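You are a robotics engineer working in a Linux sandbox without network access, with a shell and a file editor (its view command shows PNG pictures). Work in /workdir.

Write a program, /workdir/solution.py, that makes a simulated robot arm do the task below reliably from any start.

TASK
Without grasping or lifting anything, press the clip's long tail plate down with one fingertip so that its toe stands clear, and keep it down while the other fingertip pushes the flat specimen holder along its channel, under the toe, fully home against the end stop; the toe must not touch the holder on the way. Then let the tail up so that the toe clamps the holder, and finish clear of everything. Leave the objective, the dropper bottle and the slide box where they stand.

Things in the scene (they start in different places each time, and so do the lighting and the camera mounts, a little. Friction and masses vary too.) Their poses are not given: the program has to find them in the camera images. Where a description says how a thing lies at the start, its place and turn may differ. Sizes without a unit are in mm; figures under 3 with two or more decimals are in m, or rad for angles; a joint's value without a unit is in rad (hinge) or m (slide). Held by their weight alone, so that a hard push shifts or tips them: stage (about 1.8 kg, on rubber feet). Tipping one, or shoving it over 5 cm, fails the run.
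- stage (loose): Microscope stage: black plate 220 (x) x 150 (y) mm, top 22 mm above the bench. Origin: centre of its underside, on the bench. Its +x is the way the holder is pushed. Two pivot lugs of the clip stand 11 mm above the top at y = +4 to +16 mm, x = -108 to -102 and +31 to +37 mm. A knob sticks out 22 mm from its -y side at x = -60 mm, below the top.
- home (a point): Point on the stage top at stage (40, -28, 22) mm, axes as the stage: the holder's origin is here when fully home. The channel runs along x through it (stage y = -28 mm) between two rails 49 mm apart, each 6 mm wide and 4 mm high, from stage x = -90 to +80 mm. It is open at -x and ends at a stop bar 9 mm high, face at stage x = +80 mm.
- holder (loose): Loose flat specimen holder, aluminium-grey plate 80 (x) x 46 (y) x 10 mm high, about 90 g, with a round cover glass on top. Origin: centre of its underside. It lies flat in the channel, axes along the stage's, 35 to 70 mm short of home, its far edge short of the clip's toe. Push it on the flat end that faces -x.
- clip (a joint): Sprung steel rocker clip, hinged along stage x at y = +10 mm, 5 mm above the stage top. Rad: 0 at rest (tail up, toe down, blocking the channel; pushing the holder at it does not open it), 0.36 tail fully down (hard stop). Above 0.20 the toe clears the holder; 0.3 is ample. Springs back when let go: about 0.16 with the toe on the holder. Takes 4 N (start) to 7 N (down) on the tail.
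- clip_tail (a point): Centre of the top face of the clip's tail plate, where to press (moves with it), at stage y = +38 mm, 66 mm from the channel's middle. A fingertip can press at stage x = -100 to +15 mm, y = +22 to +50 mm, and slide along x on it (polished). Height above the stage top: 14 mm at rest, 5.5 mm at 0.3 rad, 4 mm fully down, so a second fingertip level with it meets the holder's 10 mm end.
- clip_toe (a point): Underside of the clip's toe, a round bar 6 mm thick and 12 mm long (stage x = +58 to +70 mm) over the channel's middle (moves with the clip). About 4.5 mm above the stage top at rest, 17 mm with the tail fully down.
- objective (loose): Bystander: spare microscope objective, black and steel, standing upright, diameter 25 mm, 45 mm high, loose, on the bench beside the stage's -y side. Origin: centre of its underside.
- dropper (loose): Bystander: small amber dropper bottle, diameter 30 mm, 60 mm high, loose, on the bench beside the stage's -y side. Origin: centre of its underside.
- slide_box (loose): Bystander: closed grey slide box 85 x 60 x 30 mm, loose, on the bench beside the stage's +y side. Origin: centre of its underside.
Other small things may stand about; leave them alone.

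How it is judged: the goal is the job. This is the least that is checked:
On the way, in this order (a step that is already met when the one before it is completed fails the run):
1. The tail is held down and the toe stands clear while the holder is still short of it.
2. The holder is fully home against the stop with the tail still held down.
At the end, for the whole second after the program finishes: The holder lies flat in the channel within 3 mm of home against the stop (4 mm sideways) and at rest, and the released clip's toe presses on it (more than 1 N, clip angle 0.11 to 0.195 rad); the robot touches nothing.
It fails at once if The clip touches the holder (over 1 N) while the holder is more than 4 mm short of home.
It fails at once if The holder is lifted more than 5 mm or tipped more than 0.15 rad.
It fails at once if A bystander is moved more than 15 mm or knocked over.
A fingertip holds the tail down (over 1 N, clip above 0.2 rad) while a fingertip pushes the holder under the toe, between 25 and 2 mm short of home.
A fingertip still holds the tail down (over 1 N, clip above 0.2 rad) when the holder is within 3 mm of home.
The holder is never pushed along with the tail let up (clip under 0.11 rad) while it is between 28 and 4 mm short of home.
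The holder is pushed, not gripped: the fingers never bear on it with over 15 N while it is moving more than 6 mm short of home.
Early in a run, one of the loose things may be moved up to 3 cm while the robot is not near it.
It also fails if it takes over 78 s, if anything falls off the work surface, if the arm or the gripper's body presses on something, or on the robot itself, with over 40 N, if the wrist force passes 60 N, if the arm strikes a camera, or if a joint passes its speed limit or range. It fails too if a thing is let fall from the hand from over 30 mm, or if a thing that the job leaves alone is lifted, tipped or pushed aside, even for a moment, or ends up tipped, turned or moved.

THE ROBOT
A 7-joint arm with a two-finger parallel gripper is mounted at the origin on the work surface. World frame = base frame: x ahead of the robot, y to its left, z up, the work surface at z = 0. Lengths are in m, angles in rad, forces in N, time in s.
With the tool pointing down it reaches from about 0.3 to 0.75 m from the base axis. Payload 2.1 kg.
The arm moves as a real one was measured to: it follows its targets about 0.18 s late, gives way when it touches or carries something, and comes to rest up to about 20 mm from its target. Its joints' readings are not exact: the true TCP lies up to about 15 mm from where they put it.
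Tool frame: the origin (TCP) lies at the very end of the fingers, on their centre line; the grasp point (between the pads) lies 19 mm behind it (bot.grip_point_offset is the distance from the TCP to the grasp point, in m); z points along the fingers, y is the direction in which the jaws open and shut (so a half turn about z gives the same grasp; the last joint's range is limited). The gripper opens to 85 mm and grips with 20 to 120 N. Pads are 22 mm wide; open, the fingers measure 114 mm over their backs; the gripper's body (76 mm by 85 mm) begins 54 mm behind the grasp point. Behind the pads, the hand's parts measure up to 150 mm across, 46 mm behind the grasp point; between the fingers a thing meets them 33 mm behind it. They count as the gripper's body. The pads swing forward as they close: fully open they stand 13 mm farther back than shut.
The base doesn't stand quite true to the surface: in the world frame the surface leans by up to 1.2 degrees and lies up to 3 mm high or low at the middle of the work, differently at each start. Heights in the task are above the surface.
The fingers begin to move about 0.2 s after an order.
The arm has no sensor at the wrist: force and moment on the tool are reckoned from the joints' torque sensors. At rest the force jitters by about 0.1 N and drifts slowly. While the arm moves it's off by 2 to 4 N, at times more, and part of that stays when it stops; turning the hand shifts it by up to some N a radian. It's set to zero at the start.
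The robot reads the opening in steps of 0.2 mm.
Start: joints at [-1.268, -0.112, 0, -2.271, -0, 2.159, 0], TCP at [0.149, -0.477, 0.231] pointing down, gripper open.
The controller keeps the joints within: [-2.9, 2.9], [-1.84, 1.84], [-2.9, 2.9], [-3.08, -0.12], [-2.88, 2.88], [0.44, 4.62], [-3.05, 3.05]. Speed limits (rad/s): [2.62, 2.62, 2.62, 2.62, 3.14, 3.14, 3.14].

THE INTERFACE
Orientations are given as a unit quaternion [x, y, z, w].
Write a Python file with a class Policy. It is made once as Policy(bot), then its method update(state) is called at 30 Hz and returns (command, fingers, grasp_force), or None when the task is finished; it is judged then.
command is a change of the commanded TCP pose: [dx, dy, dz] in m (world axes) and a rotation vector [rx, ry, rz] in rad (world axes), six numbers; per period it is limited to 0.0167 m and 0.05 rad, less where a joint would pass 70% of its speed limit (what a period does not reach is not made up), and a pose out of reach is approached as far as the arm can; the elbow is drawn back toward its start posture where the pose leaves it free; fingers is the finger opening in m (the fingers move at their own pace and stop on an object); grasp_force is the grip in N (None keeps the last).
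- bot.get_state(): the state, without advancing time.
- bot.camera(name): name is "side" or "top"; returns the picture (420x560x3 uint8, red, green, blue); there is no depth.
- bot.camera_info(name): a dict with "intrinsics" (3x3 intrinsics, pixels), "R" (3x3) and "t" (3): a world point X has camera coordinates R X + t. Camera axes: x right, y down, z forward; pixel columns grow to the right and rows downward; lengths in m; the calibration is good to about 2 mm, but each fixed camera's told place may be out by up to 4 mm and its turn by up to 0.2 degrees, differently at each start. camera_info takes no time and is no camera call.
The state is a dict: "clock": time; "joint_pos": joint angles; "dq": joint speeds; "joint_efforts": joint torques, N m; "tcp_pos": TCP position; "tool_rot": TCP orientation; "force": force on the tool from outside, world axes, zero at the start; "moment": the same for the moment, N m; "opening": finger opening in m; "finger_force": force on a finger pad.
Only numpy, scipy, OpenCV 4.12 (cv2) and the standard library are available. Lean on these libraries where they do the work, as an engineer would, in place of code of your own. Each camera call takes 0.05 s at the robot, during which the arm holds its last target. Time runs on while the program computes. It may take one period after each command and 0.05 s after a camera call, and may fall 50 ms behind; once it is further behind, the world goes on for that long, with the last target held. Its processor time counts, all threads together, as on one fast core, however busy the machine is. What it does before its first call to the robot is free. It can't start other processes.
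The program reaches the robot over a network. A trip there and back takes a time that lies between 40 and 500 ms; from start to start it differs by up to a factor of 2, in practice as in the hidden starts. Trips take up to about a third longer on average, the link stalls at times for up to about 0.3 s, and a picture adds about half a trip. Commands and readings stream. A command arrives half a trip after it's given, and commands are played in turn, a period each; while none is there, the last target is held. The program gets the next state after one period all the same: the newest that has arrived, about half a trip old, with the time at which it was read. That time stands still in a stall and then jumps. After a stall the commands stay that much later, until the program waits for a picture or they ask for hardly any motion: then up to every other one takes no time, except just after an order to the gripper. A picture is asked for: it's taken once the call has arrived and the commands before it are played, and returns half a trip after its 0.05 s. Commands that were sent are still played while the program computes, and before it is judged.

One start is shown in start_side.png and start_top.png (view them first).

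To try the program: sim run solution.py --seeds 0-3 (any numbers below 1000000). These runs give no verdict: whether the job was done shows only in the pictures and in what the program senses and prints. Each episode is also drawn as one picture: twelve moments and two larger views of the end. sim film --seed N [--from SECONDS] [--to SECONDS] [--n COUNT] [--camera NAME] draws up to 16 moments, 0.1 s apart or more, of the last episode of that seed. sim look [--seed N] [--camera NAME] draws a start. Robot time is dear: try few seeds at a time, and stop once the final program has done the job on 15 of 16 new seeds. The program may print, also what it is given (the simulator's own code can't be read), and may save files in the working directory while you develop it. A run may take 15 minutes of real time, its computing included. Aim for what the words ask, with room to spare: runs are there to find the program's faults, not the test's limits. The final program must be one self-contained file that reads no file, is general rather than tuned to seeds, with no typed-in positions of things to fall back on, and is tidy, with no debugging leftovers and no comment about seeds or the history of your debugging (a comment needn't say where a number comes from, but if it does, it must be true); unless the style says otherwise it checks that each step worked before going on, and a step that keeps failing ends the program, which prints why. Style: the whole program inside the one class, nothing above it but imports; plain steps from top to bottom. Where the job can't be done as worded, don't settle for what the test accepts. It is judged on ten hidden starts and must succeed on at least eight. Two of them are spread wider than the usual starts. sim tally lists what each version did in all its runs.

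View /workdir/start_side.png

View /workdir/start_top.png

```bash
cd /workdir; ls -la; sim --help; sim run --help; sim look --help; sim film --help; nproc; python3 -V
```

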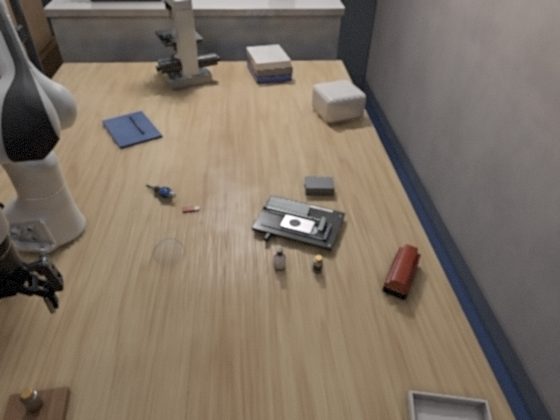

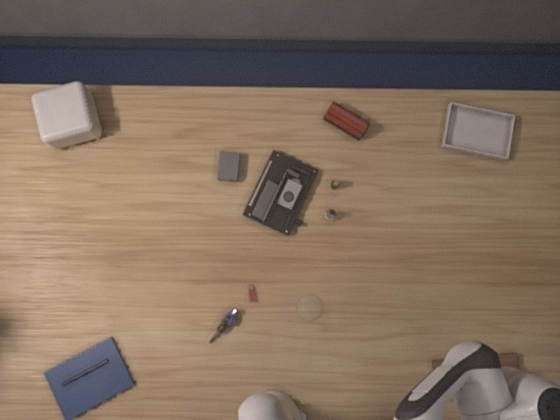

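```text
total 580
drwxr-xr-x  3 agent agent   4096 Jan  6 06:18 .
drwxr-xr-x 23 root  root    4096 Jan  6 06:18 ..
drwxr-xr-x  2 agent agent   4096 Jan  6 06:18 pics
-rw-r--r--  1 agent agent 287956 Jan  1  1970 start_side.png
-rw-r--r--  1 agent agent 286831 Jan  1  1970 start_top.png
usage: sim [-h] {run,look,film,tally} ...

positional arguments:
  {run,look,film,tally}

options:
  -h, --help            show this help message and exit
usage: sim run [-h] [--seeds SEEDS] [--film] program

positional arguments:
  program

options:
  -h, --help     show this help message and exit
  --seeds SEEDS
  --film
usage: sim look [-h] [--seed SEED] [--camera CAMERA]

options:
  -h, --help       show this help message and exit
  --seed SEED
  --camera CAMERA
usage: sim film [-h] [--seed SEED] [--from START] [--to STOP] [--n N]
                [--camera CAMERA]

options:
  -h, --help       show this help message and exit
  --seed SEED
  --from START
  --to STOP
  --n N
  --camera CAMERA
4
Python 3.13.15
```

```bash
cd /workdir; python3 -c "
import cv2,numpy as np
a=cv2.imread('start_top.png')[135:250,215:355];b=cv2.imread('start_side.png')[170:285,230:370]
cv2.imwrite('z.png',np.hstack([cv2.resize(x,None,fx=6,fy=6,interpolation=cv2.INTER_CUBIC) for x in (a,b)]))"; for s in 1 2 3; do sim look --seed $s; done; ls pics; sim tally; pip list 2>/dev/null
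```

View /workdir/z.png

```text
picture: /workdir/pics/look_1.png
picture: /workdir/pics/look_2.png
picture: /workdir/pics/look_3.png
look_1.png
look_2.png
look_3.png
no runs yet
```

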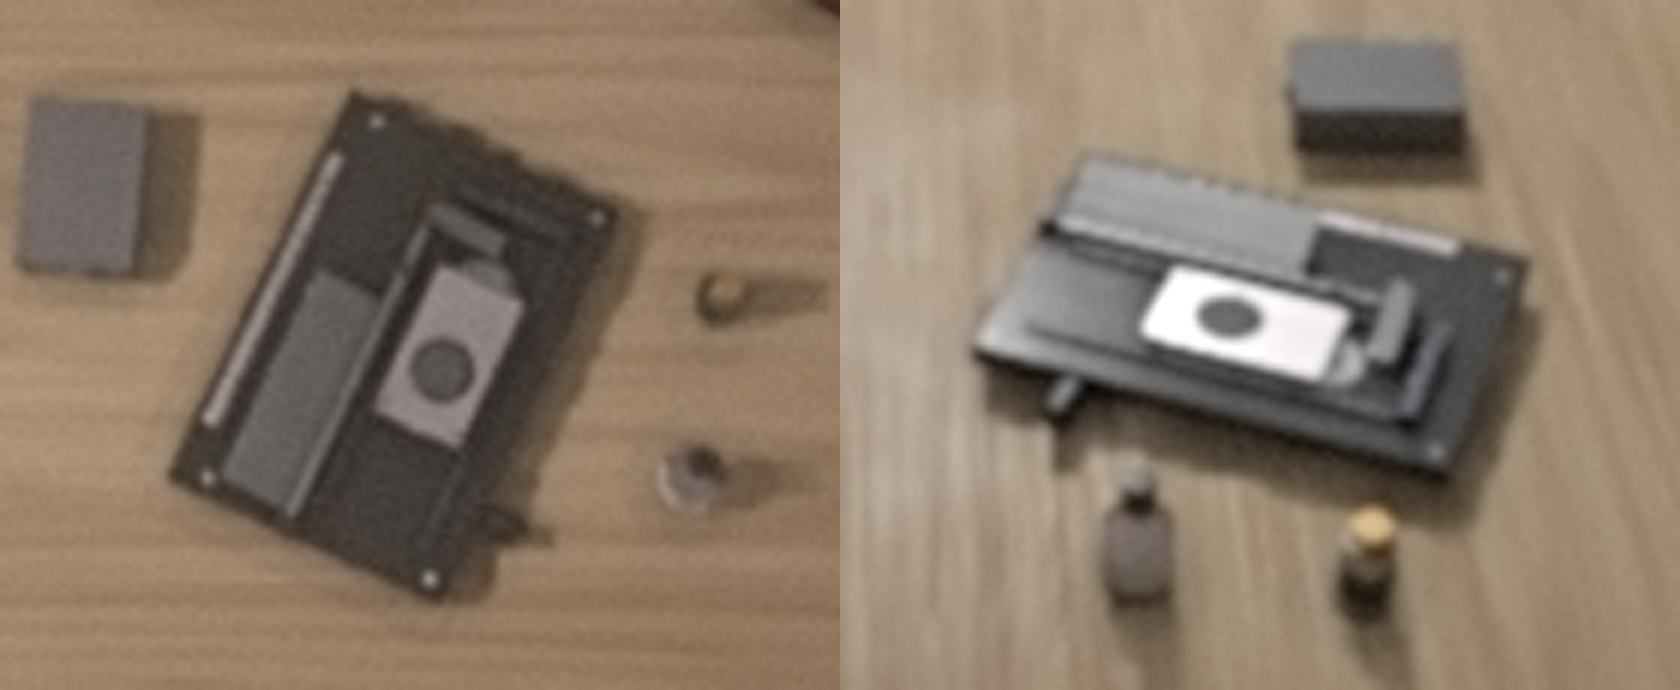

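View /workdir/pics/look_1.png

View /workdir/pics/look_2.png

View /workdir/pics/look_3.png

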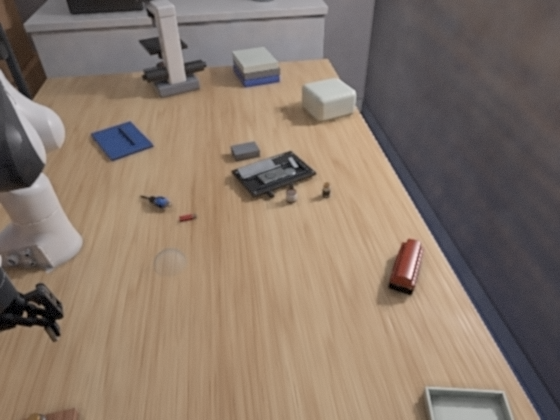

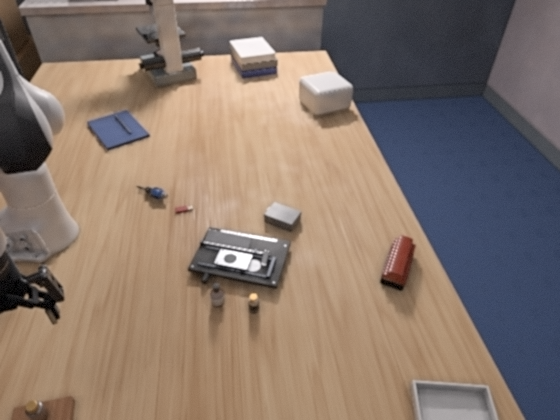

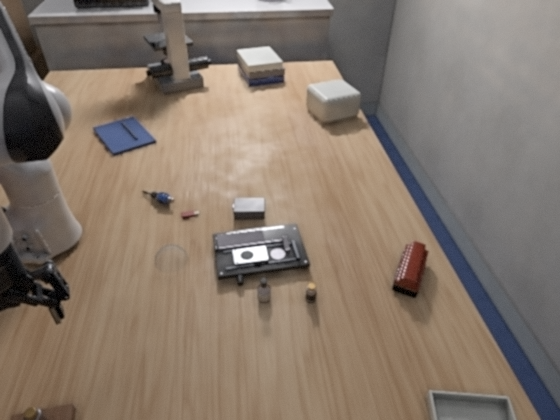

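```bash
cd /workdir; mkdir -p data; cat > cap.py <<'E'
import numpy as np, pickle, time
class Policy:
    def __init__(s,bot): s.bot=bot
    def update(s,st):
        d={'st':st}
        for c in('top','side'):
            d[c]=[];d[c+'_info']=s.bot.camera_info(c)
            for k in range(2):
                d[c].append(s.bot.camera(c)); print(c,s.bot.get_state()['clock'])
        n='data/cap_%d.pkl'%(time.time()*1000); pickle.dump(d,open(n,'wb')); print(n)
        for c in('top','side'):
            i=d[c+'_info'];print(np.round(-np.array(i['R']).T@i['t'],3),np.array(i['R'])[2].round(3),np.array(i['intrinsics']).round(1).tolist())
        print(st)
E
time sim run cap.py --seeds 0-5; ls data pics
```

```text
seed 0: ran (2.73 s)
  peaks (forces smoothed over 0.04 s; joint_speed as a share of its limit): {'wrist_N': 0.06, 'joint_speed': 0.0}
  printed:
    top 0.2667
    top 0.6083
    side 0.975
    side 1.3333
    data/cap_1799216415611.pkl
    [ 0.349 -0.031  1.46 ] [ 0.166  0.009 -0.986] [[493.3, 0.0, 274.5], [0.0, 493.3, 216.3], [0.0, 0.0, 1.0]]
    [ 0.487 -0.9    0.767] [ 0.089  0.776 -0.624] [[436.0, 0.0, 276.4], [0.0, 436.0, 209.5], [0.0, 0.0, 1.0]]
    {'clock': 0.0, 'joint_pos': array([-1.26800410e+00, -1.10221036e-01,  7.77782427e-06, -2.27240186e+00,
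           -6.24574459e-08,  2.15912824e+00,  7.69173836e-06]), 'dq': array([-0.00366919, -0.00169422, -0.00282859, -0.00034961,  0.00199022,
            0.00509946,  0.00055141]), 'joint_efforts': array([ -0.12493073, -26.94869264,  -0.18951491,  23.30108487,
             0.66520578,   2.51681577,   0.09260937]), 'tcp_pos': array([ 0.14884742, -0.47645417,  0.22989476]), 'tool_rot': array([ 0.80566234, -0.59237308, -0.00122995, -0.00090376]), 'force': array([0., 0., 0.]), 'moment': array([-0.00165816, -0.00107256, -0.00249413]), 'finger_force': 0.0, 'opening': 0.085408}
seed 1: ran (2.77 s)
  peaks (forces smoothed over 0.04 s; joint_speed as a share of its limit): {'wrist_N': 0.05, 'joint_speed': 0.0}
  printed:
    top 0.2667
    top 0.6083
    side 0.9833
    side 1.3417
    data/cap_1799216411117.pkl
    [ 0.358 -0.003  1.484] [ 0.156 -0.001 -0.988] [[493.3, 0.0, 274.5], [0.0, 493.3, 216.3], [0.0, 0.0, 1.0]]
    [ 0.499 -0.876  0.791] [ 0.076  0.761 -0.644] [[436.0, 0.0, 276.4], [0.0, 436.0, 209.5], [0.0, 0.0, 1.0]]
    {'clock': 0.0, 'joint_pos': array([-1.26799906e+00, -1.10214497e-01,  9.56064243e-07, -2.27240548e+00,
            1.29778595e-06,  2.15913813e+00, -2.09090711e-06]), 'dq': array([-0.00308898, -0.00022871,  0.00384371,  0.00319436,  0.00216963,
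            0.003269  ,  0.00220199]), 'joint_efforts': array([  0.40119507, -27.07511113,   0.40316502,  23.29795283,
             0.7118663 ,   2.52018061,   0.09165792]), 'tcp_pos': array([ 0.14884707, -0.47645486,  0.22989072]), 'tool_rot': array([ 0.8056645 , -0.59237014, -0.0012295 , -0.00090461]), 'force': array([0., 0., 0.]), 'moment': array([ 0.00246123, -0.00563119,  0.00166604]), 'finger_force': 0.0, 'opening': 0.085408}
seed 2: ran (2.66 s)
  peaks (forces smoothed over 0.04 s; joint_speed as a share of its limit): {'wrist_N': 0.05, 'joint_speed': 0.0}
  printed:
    top 0.225
    top 0.5833
    side 0.9333
    side 1.2667
    data/cap_1799216410296.pkl
    [ 0.338 -0.007  1.482] [ 0.172 -0.007 -0.985] [[493.3, 0.0, 274.5], [0.0, 493.3, 216.3], [0.0, 0.0, 1.0]]
    [ 0.479 -0.885  0.797] [ 0.103  0.753 -0.65 ] [[436.0, 0.0, 276.4], [0.0, 436.0, 209.5], [0.0, 0.0, 1.0]]
    {'clock': 0.0, 'joint_pos': array([-1.26799267e+00, -1.10216735e-01,  4.06615679e-06, -2.27240246e+00,
           -4.07061971e-06,  2.15914462e+00,  1.18992574e-06]), 'dq': array([ 0.00225929,  0.00200058,  0.00192608, -0.00166363,  0.00150261,
            0.00058375,  0.00026419]), 'joint_efforts': array([ -0.24837682, -26.9056242 ,  -0.37320471,  23.31245475,
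             0.67769777,   2.5233878 ,   0.03990651]), 'tcp_pos': array([ 0.14885161, -0.47645695,  0.22989377]), 'tool_rot': array([ 0.80566723, -0.59236645, -0.0012262 , -0.00089918]), 'force': array([0., 0., 0.]), 'moment': array([ 0.00061985,  0.00323381, -0.00176126]), 'finger_force': 0.0, 'opening': 0.085408}
seed 3: ran (2.93 s)
  peaks (forces smoothed over 0.04 s; joint_speed as a share of its limit): {'wrist_N': 0.05, 'joint_speed': 0.0}
  printed:
    top 0.2917
    top 0.675
    side 1.075
    side 1.5167
    data/cap_1799216412619.pkl
    [ 0.327 -0.012  1.478] [ 0.165  0.014 -0.986] [[493.3, 0.0, 274.5], [0.0, 493.3, 216.3], [0.0, 0.0, 1.0]]
    [ 0.451 -0.874  0.765] [ 0.109  0.767 -0.632] [[436.0, 0.0, 276.4], [0.0, 436.0, 209.5], [0.0, 0.0, 1.0]]
    {'clock': 0.0, 'joint_pos': array([-1.26797285e+00, -1.10221421e-01, -1.09683131e-05, -2.27240863e+00,
            7.63926156e-06,  2.15913823e+00,  2.72885139e-06]), 'dq': array([ 2.42190351e-04,  2.03221843e-03, -6.54302840e-04, -1.29849447e-03,
            1.56667196e-04, -2.01929987e-03,  8.83129272e-05]), 'joint_efforts': array([ -0.54468739, -27.20868303,  -0.72173709,  23.15227562,
             0.66629157,   2.5260553 ,   0.10331651]), 'tcp_pos': array([ 0.14885498, -0.47645176,  0.22989277]), 'tool_rot': array([ 0.80566628, -0.59236772, -0.001226  , -0.0009061 ]), 'force': array([0., 0., 0.]), 'moment': array([-0.00163806, -0.0022772 , -0.00348223]), 'finger_force': 0.0, 'opening': 0.085408}
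seed 4: ran (3.36 s)
  peaks (forces smoothed over 0.04 s; joint_speed as a share of its limit): {'wrist_N': 0.06, 'joint_speed': 0.0}
  printed:
    top 0.35
    top 0.8667
    side 1.3833
    side 1.9
    data/cap_1799216430829.pkl
    [ 0.352 -0.012  1.49 ] [ 0.162  0.009 -0.987] [[493.3, 0.0, 274.5], [0.0, 493.3, 216.3], [0.0, 0.0, 1.0]]
    [ 0.511 -0.9    0.81 ] [ 0.043  0.763 -0.645] [[436.0, 0.0, 276.4], [0.0, 436.0, 209.5], [0.0, 0.0, 1.0]]
    {'clock': 0.0, 'joint_pos': array([-1.26799777e+00, -1.10215735e-01,  2.63607592e-06, -2.27239966e+00,
            2.37067156e-06,  2.15913532e+00, -7.91149015e-06]), 'dq': array([-0.00109596, -0.00159981, -0.00174979,  0.00065325,  0.00127111,
           -0.00091108,  0.00109146]), 'joint_efforts': array([  0.3101286 , -27.25840714,   0.22804089,  23.21619179,
             0.65538919,   2.56160353,   0.02816146]), 'tcp_pos': array([ 0.14884919, -0.47645611,  0.22989373]), 'tool_rot': array([ 0.80566692, -0.59236685, -0.00122757, -0.00090363]), 'force': array([0., 0., 0.]), 'moment': array([ 0.00646795, -0.00464555,  0.00694584]), 'finger_force': 0.0, 'opening': 0.085408}
seed 5: ran (2.98 s)
  peaks (forces smoothed over 0.04 s; joint_speed as a share of its limit): {'wrist_N': 0.05, 'joint_speed': 0.0}
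  printed:
    top 0.275
    top 0.725
    side 1.1167
    side 1.5417
    data/cap_1799216431470.pkl
    [ 0.343 -0.017  1.471] [ 0.162  0.002 -0.987] [[493.3, 0.0, 274.5], [0.0, 493.3, 216.3], [0.0, 0.0, 1.0]]
    [ 0.47  -0.893  0.777] [ 0.094  0.779 -0.619] [[436.0, 0.0, 276.4], [0.0, 436.0, 209.5], [0.0, 0.0, 1.0]]
    {'clock': 0.0, 'joint_pos': array([-1.26799680e+00, -1.10219917e-01,  1.32823320e-06, -2.27240824e+00,
            3.25526943e-06,  2.15913139e+00, -9.37978988e-06]), 'dq': array([-0.00173136, -0.00295347,  0.00091869, -0.00052085,  0.00119475,
           -0.00398311, -0.00084676]), 'joint_efforts': array([ -0.14091365, -26.84386735,  -0.24553418,  23.28300047,
             0.64824927,   2.51995458,   0.11225332]), 'tcp_pos': array([ 0.14884791, -0.47645197,  0.2298916 ]), 'tool_rot': array([ 0.80566711, -0.59236659, -0.00123067, -0.00090645]), 'force': array([0., 0., 0.]), 'moment': array([-0.00054662,  0.00146312,  0.00234539]), 'finger_force': 0.0, 'opening': 0.085408}
6 run
data:
cap_1799216410296.pkl
cap_1799216411117.pkl
cap_1799216412619.pkl
cap_1799216415611.pkl
cap_1799216430829.pkl
cap_1799216431470.pkl

pics:
look_1.png
look_2.png
look_3.png

real	0m39.367s
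user	0m0.074s
sys	0m0.027s
```

```bash
cd /workdir; python3 -c "
import cv2,numpy as np,pickle,glob
o=[]
for f in sorted(glob.glob('data/cap*')):
    d=pickle.load(open(f,'rb')); o.append(d['top'][0][...,::-1]); print(np.std(d['top'][0].astype(float)-d['top'][1])/1.41)
cv2.imwrite('z.png',np.vstack([np.hstack(o[:3]),np.hstack(o[3:])]))"
```

View /workdir/z.png

```text
2.0818019069527787
1.9473693038933506
1.9037589032396782
1.9351105603616714
1.9588037082533902
2.0411901863591213
```

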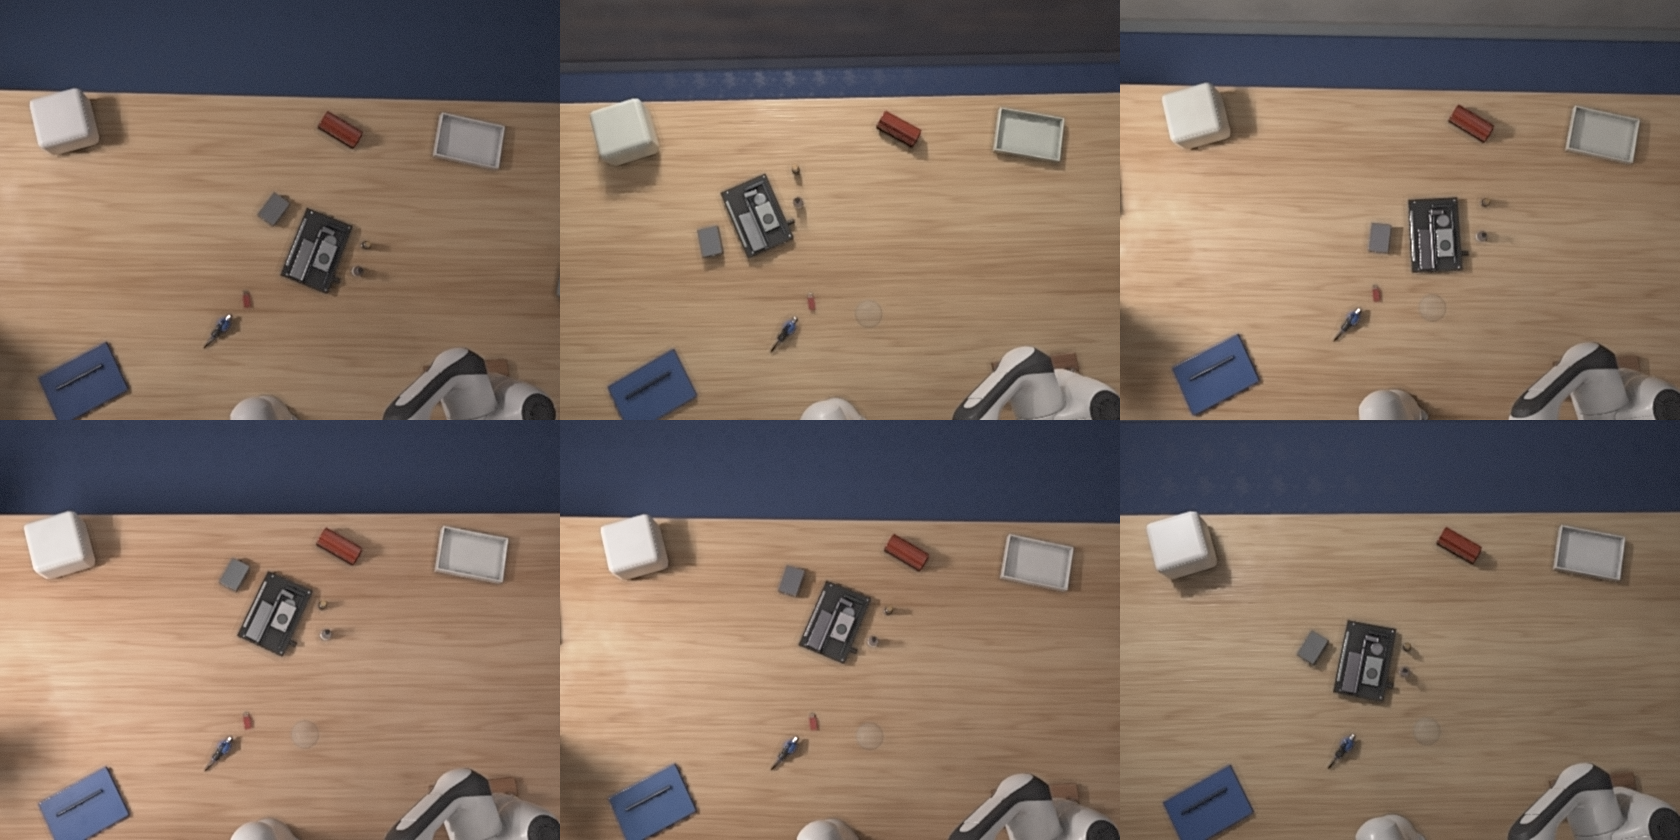

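```bash
cd /workdir; cat > v0.py <<'E'
import cv2,numpy as np,pickle,glob
from scipy.optimize import minimize
def proj(info,P):
    c=P@np.array(info['R']).T+info['t']; u=c@np.array(info['intrinsics']).T
    return u[...,:2]/u[...,2:]
def rect(img,info,pose,xs,ys,z=.022):
    X,Y=np.meshgrid(xs,ys); c,s=np.cos(pose[2]),np.sin(pose[2])
    P=np.stack([pose[0]+c*X-s*Y,pose[1]+s*X+c*Y,X*0+z],-1)
    u=proj(info,P).astype(np.float32)
    return cv2.remap(img,u[...,0],u[...,1],cv2.INTER_CUBIC)
def coarse(img,info):
    xs=np.arange(.2,.9,.004);ys=np.arange(-.45,.45,.004)
    r=rect(img,info,(0,0,0),xs,ys).astype(np.float32)
    w=(r[...,0]-r[...,2])/(r.sum(-1)+10)
    best=(-1,)
    g=np.arange(-40,41)*.004;X,Y=np.meshgrid(g,g)
    for a in np.arange(-1.57,1.57,.05):
        c,s=np.cos(a),np.sin(a);T=-((abs(c*X+s*Y)<.11)&(abs(-s*X+c*Y)<.075)).astype(np.float32)
        m=cv2.matchTemplate(w,T,cv2.TM_CCOEFF_NORMED);_,v,_,l=cv2.minMaxLoc(m)
        if v>best[0]:best=(v,xs[l[0]+40],ys[l[1]+40],a)
    return best
def refine(img,info,p):
    xs=np.arange(-.12,.1201,.002);ys=np.arange(-.086,.0861,.002);X,Y=np.meshgrid(xs,ys)
    d=np.maximum(abs(X)-.11,abs(Y)-.075);W=np.tanh(d/.002)*np.exp(-(d/.004)**2)
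    r=img[...,0].astype(np.float32)
    return minimize(lambda q:-(rect(r,info,q*[.001,.001,.01],xs,ys)*W).mean(),np.array(p)/[.001,.001,.01],method='Nelder-Mead',options=dict(initial_simplex=np.array(p)/[.001,.001,.01]+np.vstack([np.zeros(3),3*np.eye(3)]))).x*[.001,.001,.01]
if __name__=='__main__':
  o=[]
  for f in sorted(glob.glob('data/cap*')):
    d=pickle.load(open(f,'rb'));im=np.mean(d['top'],0).astype(np.float32)
    b=coarse(im,d['top_info']);p=refine(im,d['top_info'],b[1:]);print(b,p)
    xs=np.arange(-.13,.13,.0005);ys=np.arange(.1,-.11,-.0005)
    o.append(np.vstack([rect(im,d['top_info'],p,xs,ys),rect(np.mean(d['side'],0).astype(np.float32),d['side_info'],p,xs,ys)])[...,::-1])
  cv2.imwrite('z.png',np.vstack([np.hstack(o[:3]),np.hstack(o[3:])]))
  m=np.mean(o,0)[:420];cv2.imwrite('z2.png',cv2.resize(m*1.6,None,fx=2.5,fy=2.5))
E
python3 v0.py
```

View /workdir/z.png

View /workdir/z2.png

```text
(0.8439023494720459, np.float64(0.4960000000000003), np.float64(-0.14599999999999974), np.float64(-0.369999999999999)) [ 0.49521636 -0.14178763 -0.36920438]
(0.8425629138946533, np.float64(0.5960000000000003), np.float64(0.2260000000000006), np.float64(0.4300000000000017)) [0.59762141 0.23119197 0.40196545]
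(0.8886168599128723, np.float64(0.5160000000000002), np.float64(-0.11399999999999971), np.float64(0.0800000000000014)) [ 0.51856284 -0.10926599  0.06912463]
(0.8262248039245605, np.float64(0.6600000000000004), np.float64(-0.02199999999999963), np.float64(-0.41999999999999904)) [ 0.66278594 -0.01790289 -0.43747526]
(0.8418431878089905, np.float64(0.6360000000000003), np.float64(-0.001999999999999613), np.float64(-0.369999999999999)) [ 0.64094005  0.00182278 -0.38178229]
(0.8804830312728882, np.float64(0.5120000000000002), np.float64(0.07000000000000045), np.float64(-0.16999999999999882)) [ 0.51169938  0.07578715 -0.19849051]
[ WARN:0@3.665] global loadsave.cpp:1063 imwrite_ Unsupported depth image for selected encoder is fallbacked to CV_8U.
```

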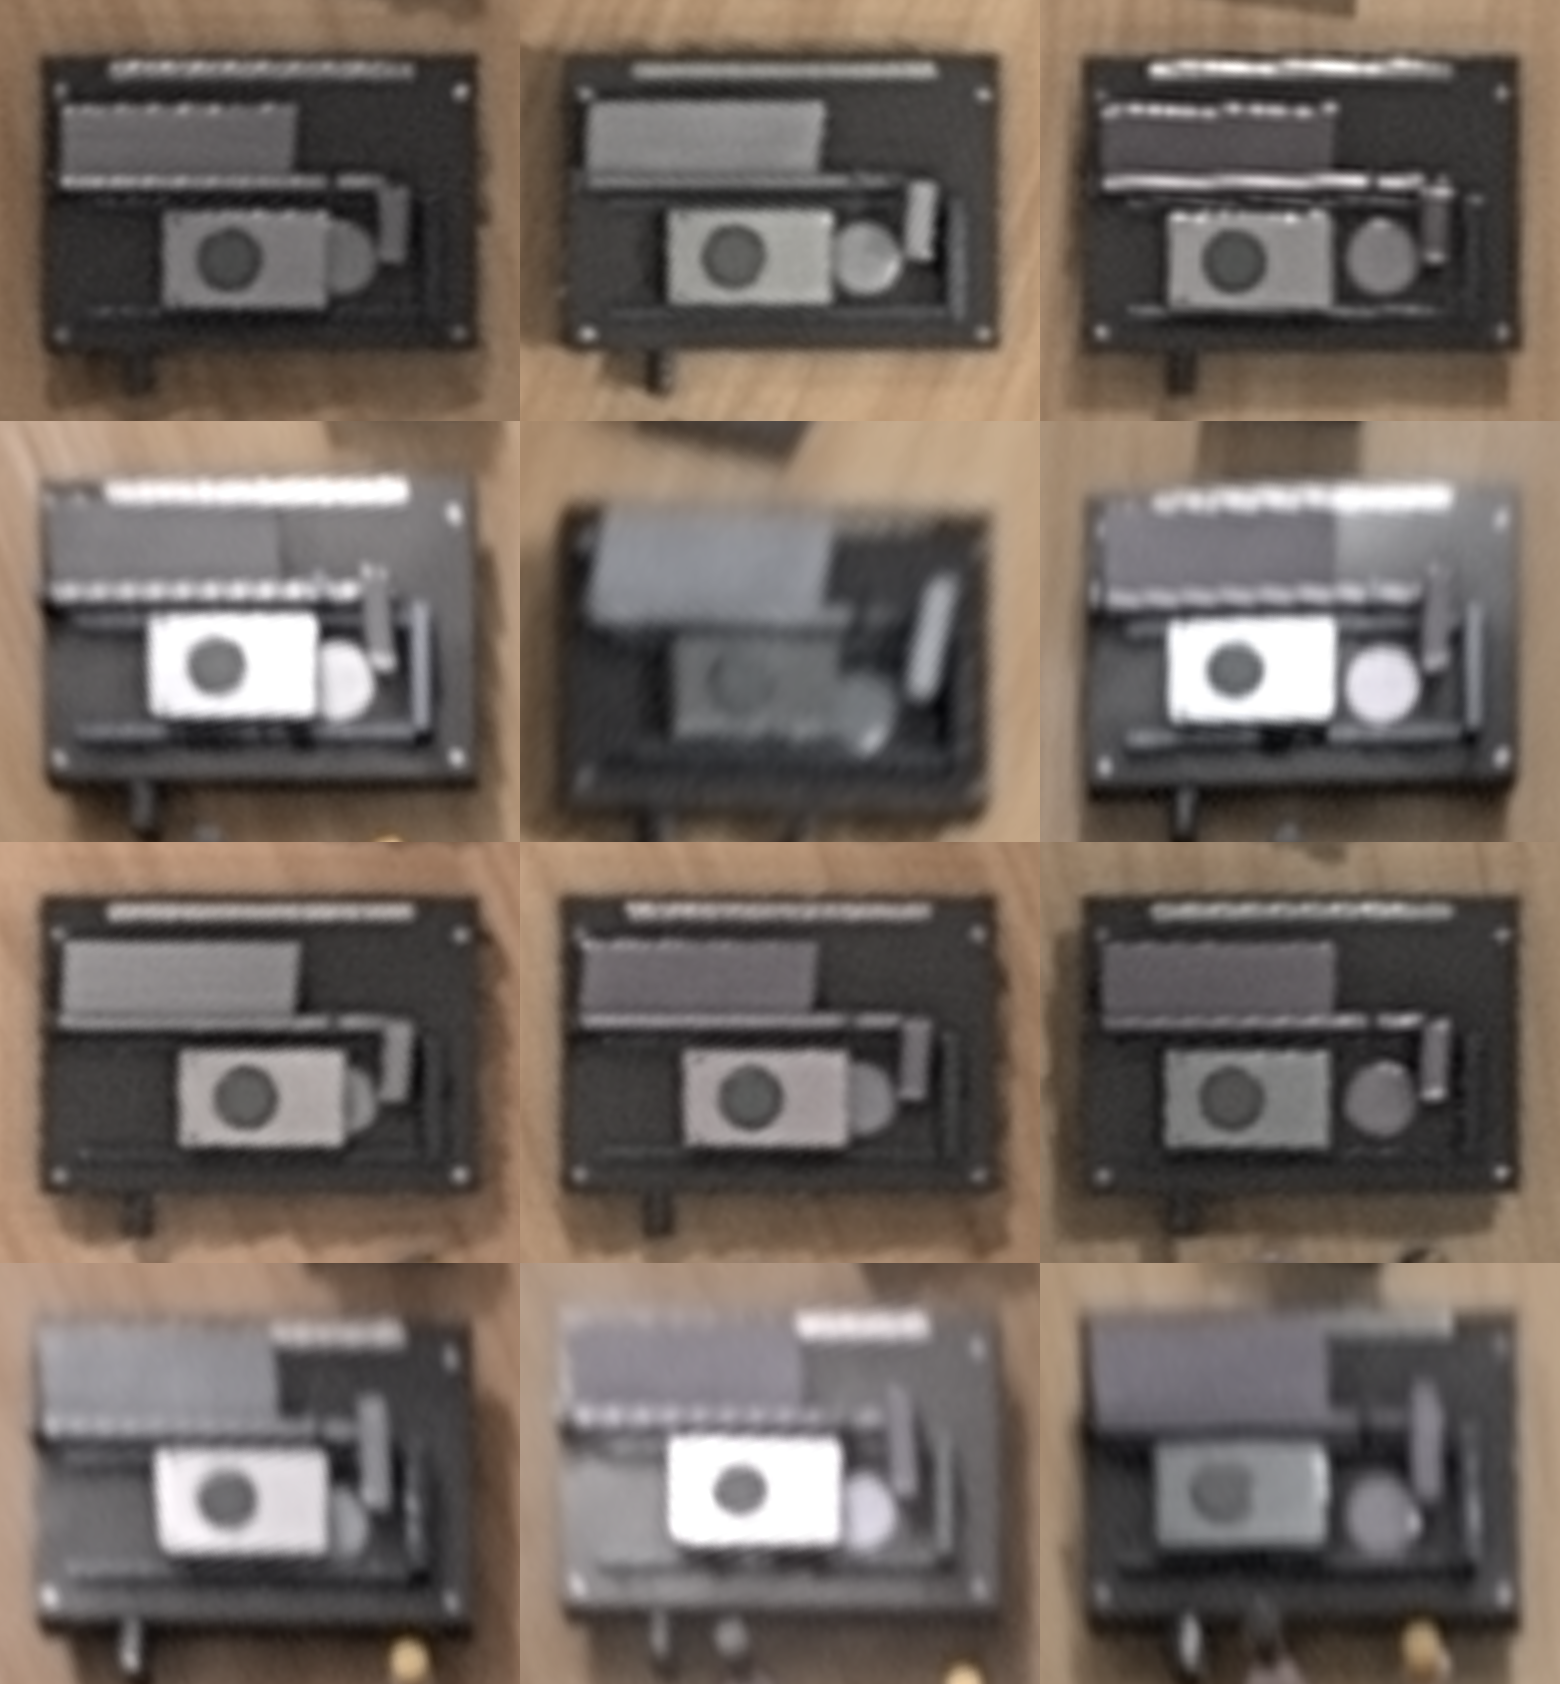

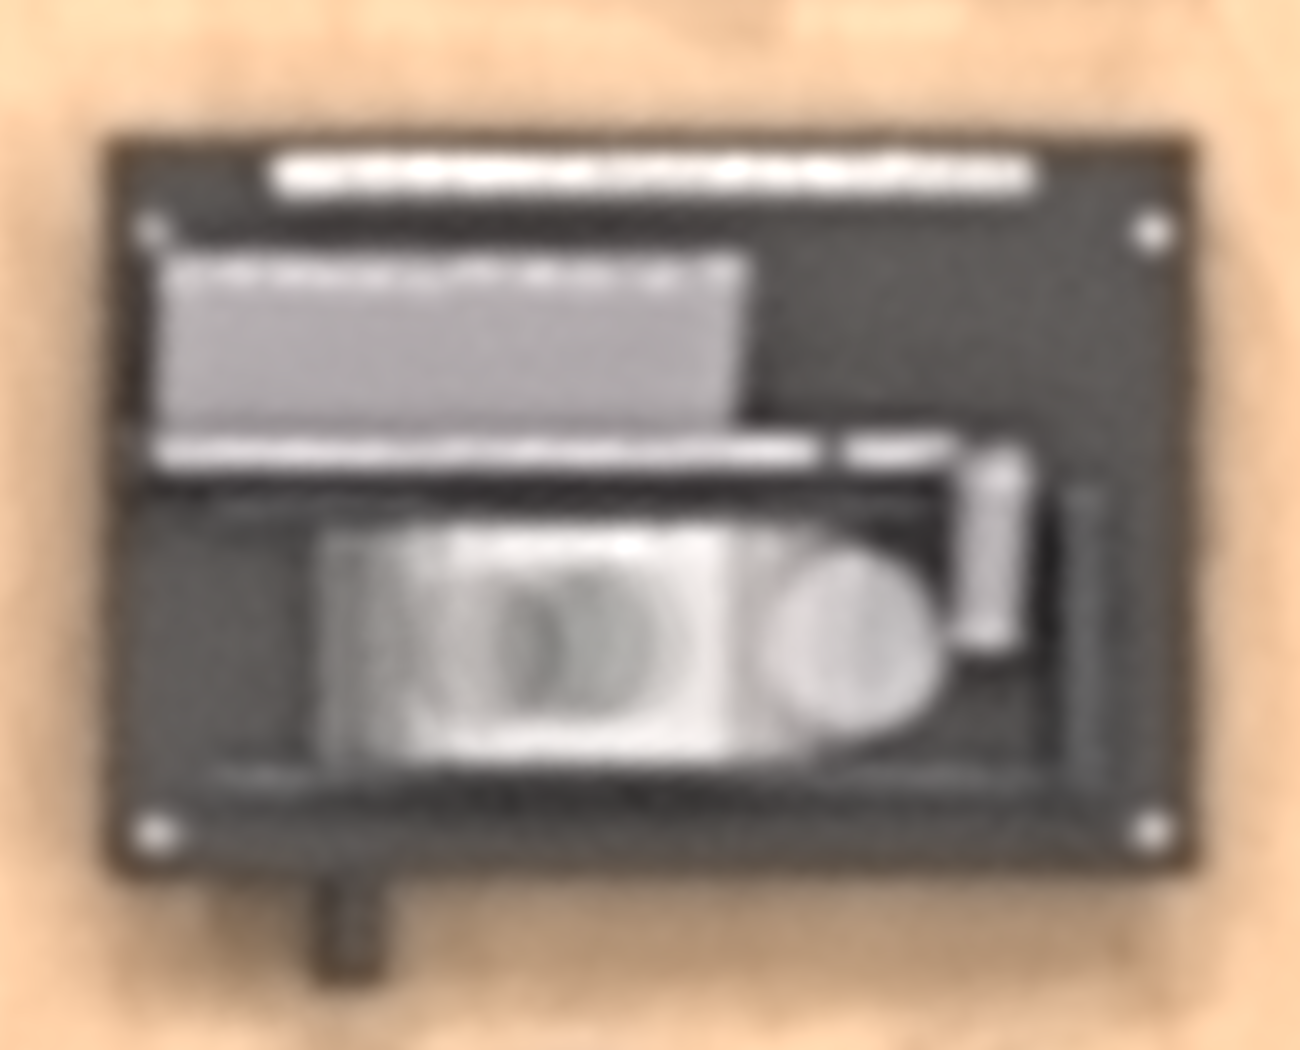

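```bash
cd /workdir; cat > ex1.py <<'E'
import numpy as np, pickle, time, cv2
from scipy.optimize import minimize
from scipy.spatial.transform import Rotation as Ro
E
sed -n '3,/^if __name__/p' v0.py | head -n -1 >> ex1.py; cat >> ex1.py <<'E'
class Policy:
    def __init__(s,bot): s.bot=bot; s.g=s.run(); s.log=[]; s.pics=[]; s.op=.085;s.tag='';s.cmd=None
    def update(s,st):
        s.st=st
        if s.cmd is None: s.cmd=st['tcp_pos'].copy(); s.R=Ro.from_quat(st['tool_rot'])
        d=next(s.g,None)
        if d is None:
            pickle.dump(dict(log=s.log,pics=s.pics,p=s.p,info={c:s.bot.camera_info(c) for c in('top','side')}),open('data/ex_%d.pkl'%(time.time()*1000),'wb'));return None
        s.cmd=s.cmd+d[:3]; s.R=Ro.from_rotvec(d[3:])*s.R
        s.log.append(dict(st,cmd=s.cmd.copy(),cR=s.R.as_quat(),tag=s.tag))
        return d,s.op,60
    def snap(s): s.pics.append((s.bot.camera('top'),s.bot.camera('side'),s.bot.get_state()))
    def W(s,x,y,z):
        c,n=np.cos(s.p[2]),np.sin(s.p[2]);return np.array([s.p[0]+c*x-n*y,s.p[1]+n*x+c*y,z+.022])
    def mv(s,dp,dr,T):
        n=int(T*30);u=np.linspace(0,1,n+1);u=3*u**2-2*u**3
        for k in np.diff(u): yield np.r_[dp,dr]*k
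    def wait(s,T):
        for k in range(int(T*30)): yield np.zeros(6)
    def go(s,p,T,n=2):
        yield from s.mv(p-s.st['tcp_pos'],(s.Rg*Ro.from_quat(s.st['tool_rot']).inv()).as_rotvec(),T)
        yield from s.wait(.9)
        e=p-s.st['tcp_pos'];print(round(s.st['clock'],2),(e*1000).round(1),(s.Rg*Ro.from_quat(s.st['tool_rot']).inv()).as_rotvec().round(3),s.st['force'].round(1))
        if n: yield from s.go(p,.3,n-1)
    def run(s):
        s.snap(); im=s.pics[0][0].astype(np.float32);i=s.bot.camera_info('top')
        s.p=refine(im,i,coarse(im,i)[1:]);print(s.p)
        s.Rg=Ro.from_euler('z',s.p[2])*Ro.from_euler('x',np.pi)
        s.op=.06
        yield from s.go(s.W(-.16,0,.15),3,0); s.snap()
        yield from s.go(s.W(-.16,0,.04),1.2,2); s.snap()
        yield from s.go(s.W(-.085,0.003,.035),1,2); s.snap()
        s.tag='down';f0=s.st['force'].copy()
        for k in range(300):
            yield np.array([0,0,-.008/30,0,0,0])
            if s.st['force'][2]-f0[2]>13: break
        s.tag='hold';yield from s.wait(1); s.snap()
        s.tag='push';f0=s.st['force'].copy();ax=np.array([np.cos(s.p[2]),np.sin(s.p[2]),0])
        for k in range(240):
            yield np.r_[ax*.015/30,0,0,0]
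            if (f0-s.st['force'])@ax>10: break
        s.tag='hold2';yield from s.wait(1); s.snap()
        s.tag='up';yield from s.mv(-ax*.005+[0,0,.07],np.zeros(3),2);yield from s.wait(.5);s.snap()
E
sim run ex1.py --seeds 0; ls pics data
```

```text
seed 0: ran (38.91 s, 0.05 s of it while the program computed)
  peaks (forces smoothed over 0.04 s; joint_speed as a share of its limit): {'wrist_N': 22.02, 'joint_speed': 0.2}
  printed:
    [ 0.6626991  -0.01797593 -0.4388547 ]
    4.57 [ 6.7 -1.1  2.5] [-0.01  -0.002 -0.009] [-6.8 -0.2 -1.4]
    7.39 [-3.2  0.7  0.5] [ 0.004 -0.011 -0.004] [-7.2  0.1 -1. ]
    8.6 [-5.2  1.9  1.4] [ 0.013  0.    -0.003] [-6.1 -0.4 -0.2]
    9.78 [-1.5 -0.9  2.5] [ 0.003 -0.001  0.019] [-6.5 -2.1 -0.3]
    12.49 [ 6.7 -1.  -4.2] [0.003 0.027 0.009] [-6.2 -0.7 -1.6]
    13.68 [ 0.1 -0.1 -0.1] [ 0.001 -0.     0.   ] [-9.4 -1.7 -0.6]
    14.88 [ 0.   0.5 -0.1] [-0.001 -0.     0.   ] [-9.2 -1.5 -0.6]
seed 0 drawn, picture: /workdir/pics/film_7_0.png
1 run
data:
cap_1799216410296.pkl
cap_1799216411117.pkl
cap_1799216412619.pkl
cap_1799216415611.pkl
cap_1799216430829.pkl
cap_1799216431470.pkl
ex_1799216659578.pkl

pics:
film_7_0.png
look_1.png
look_2.png
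look_3.png
```

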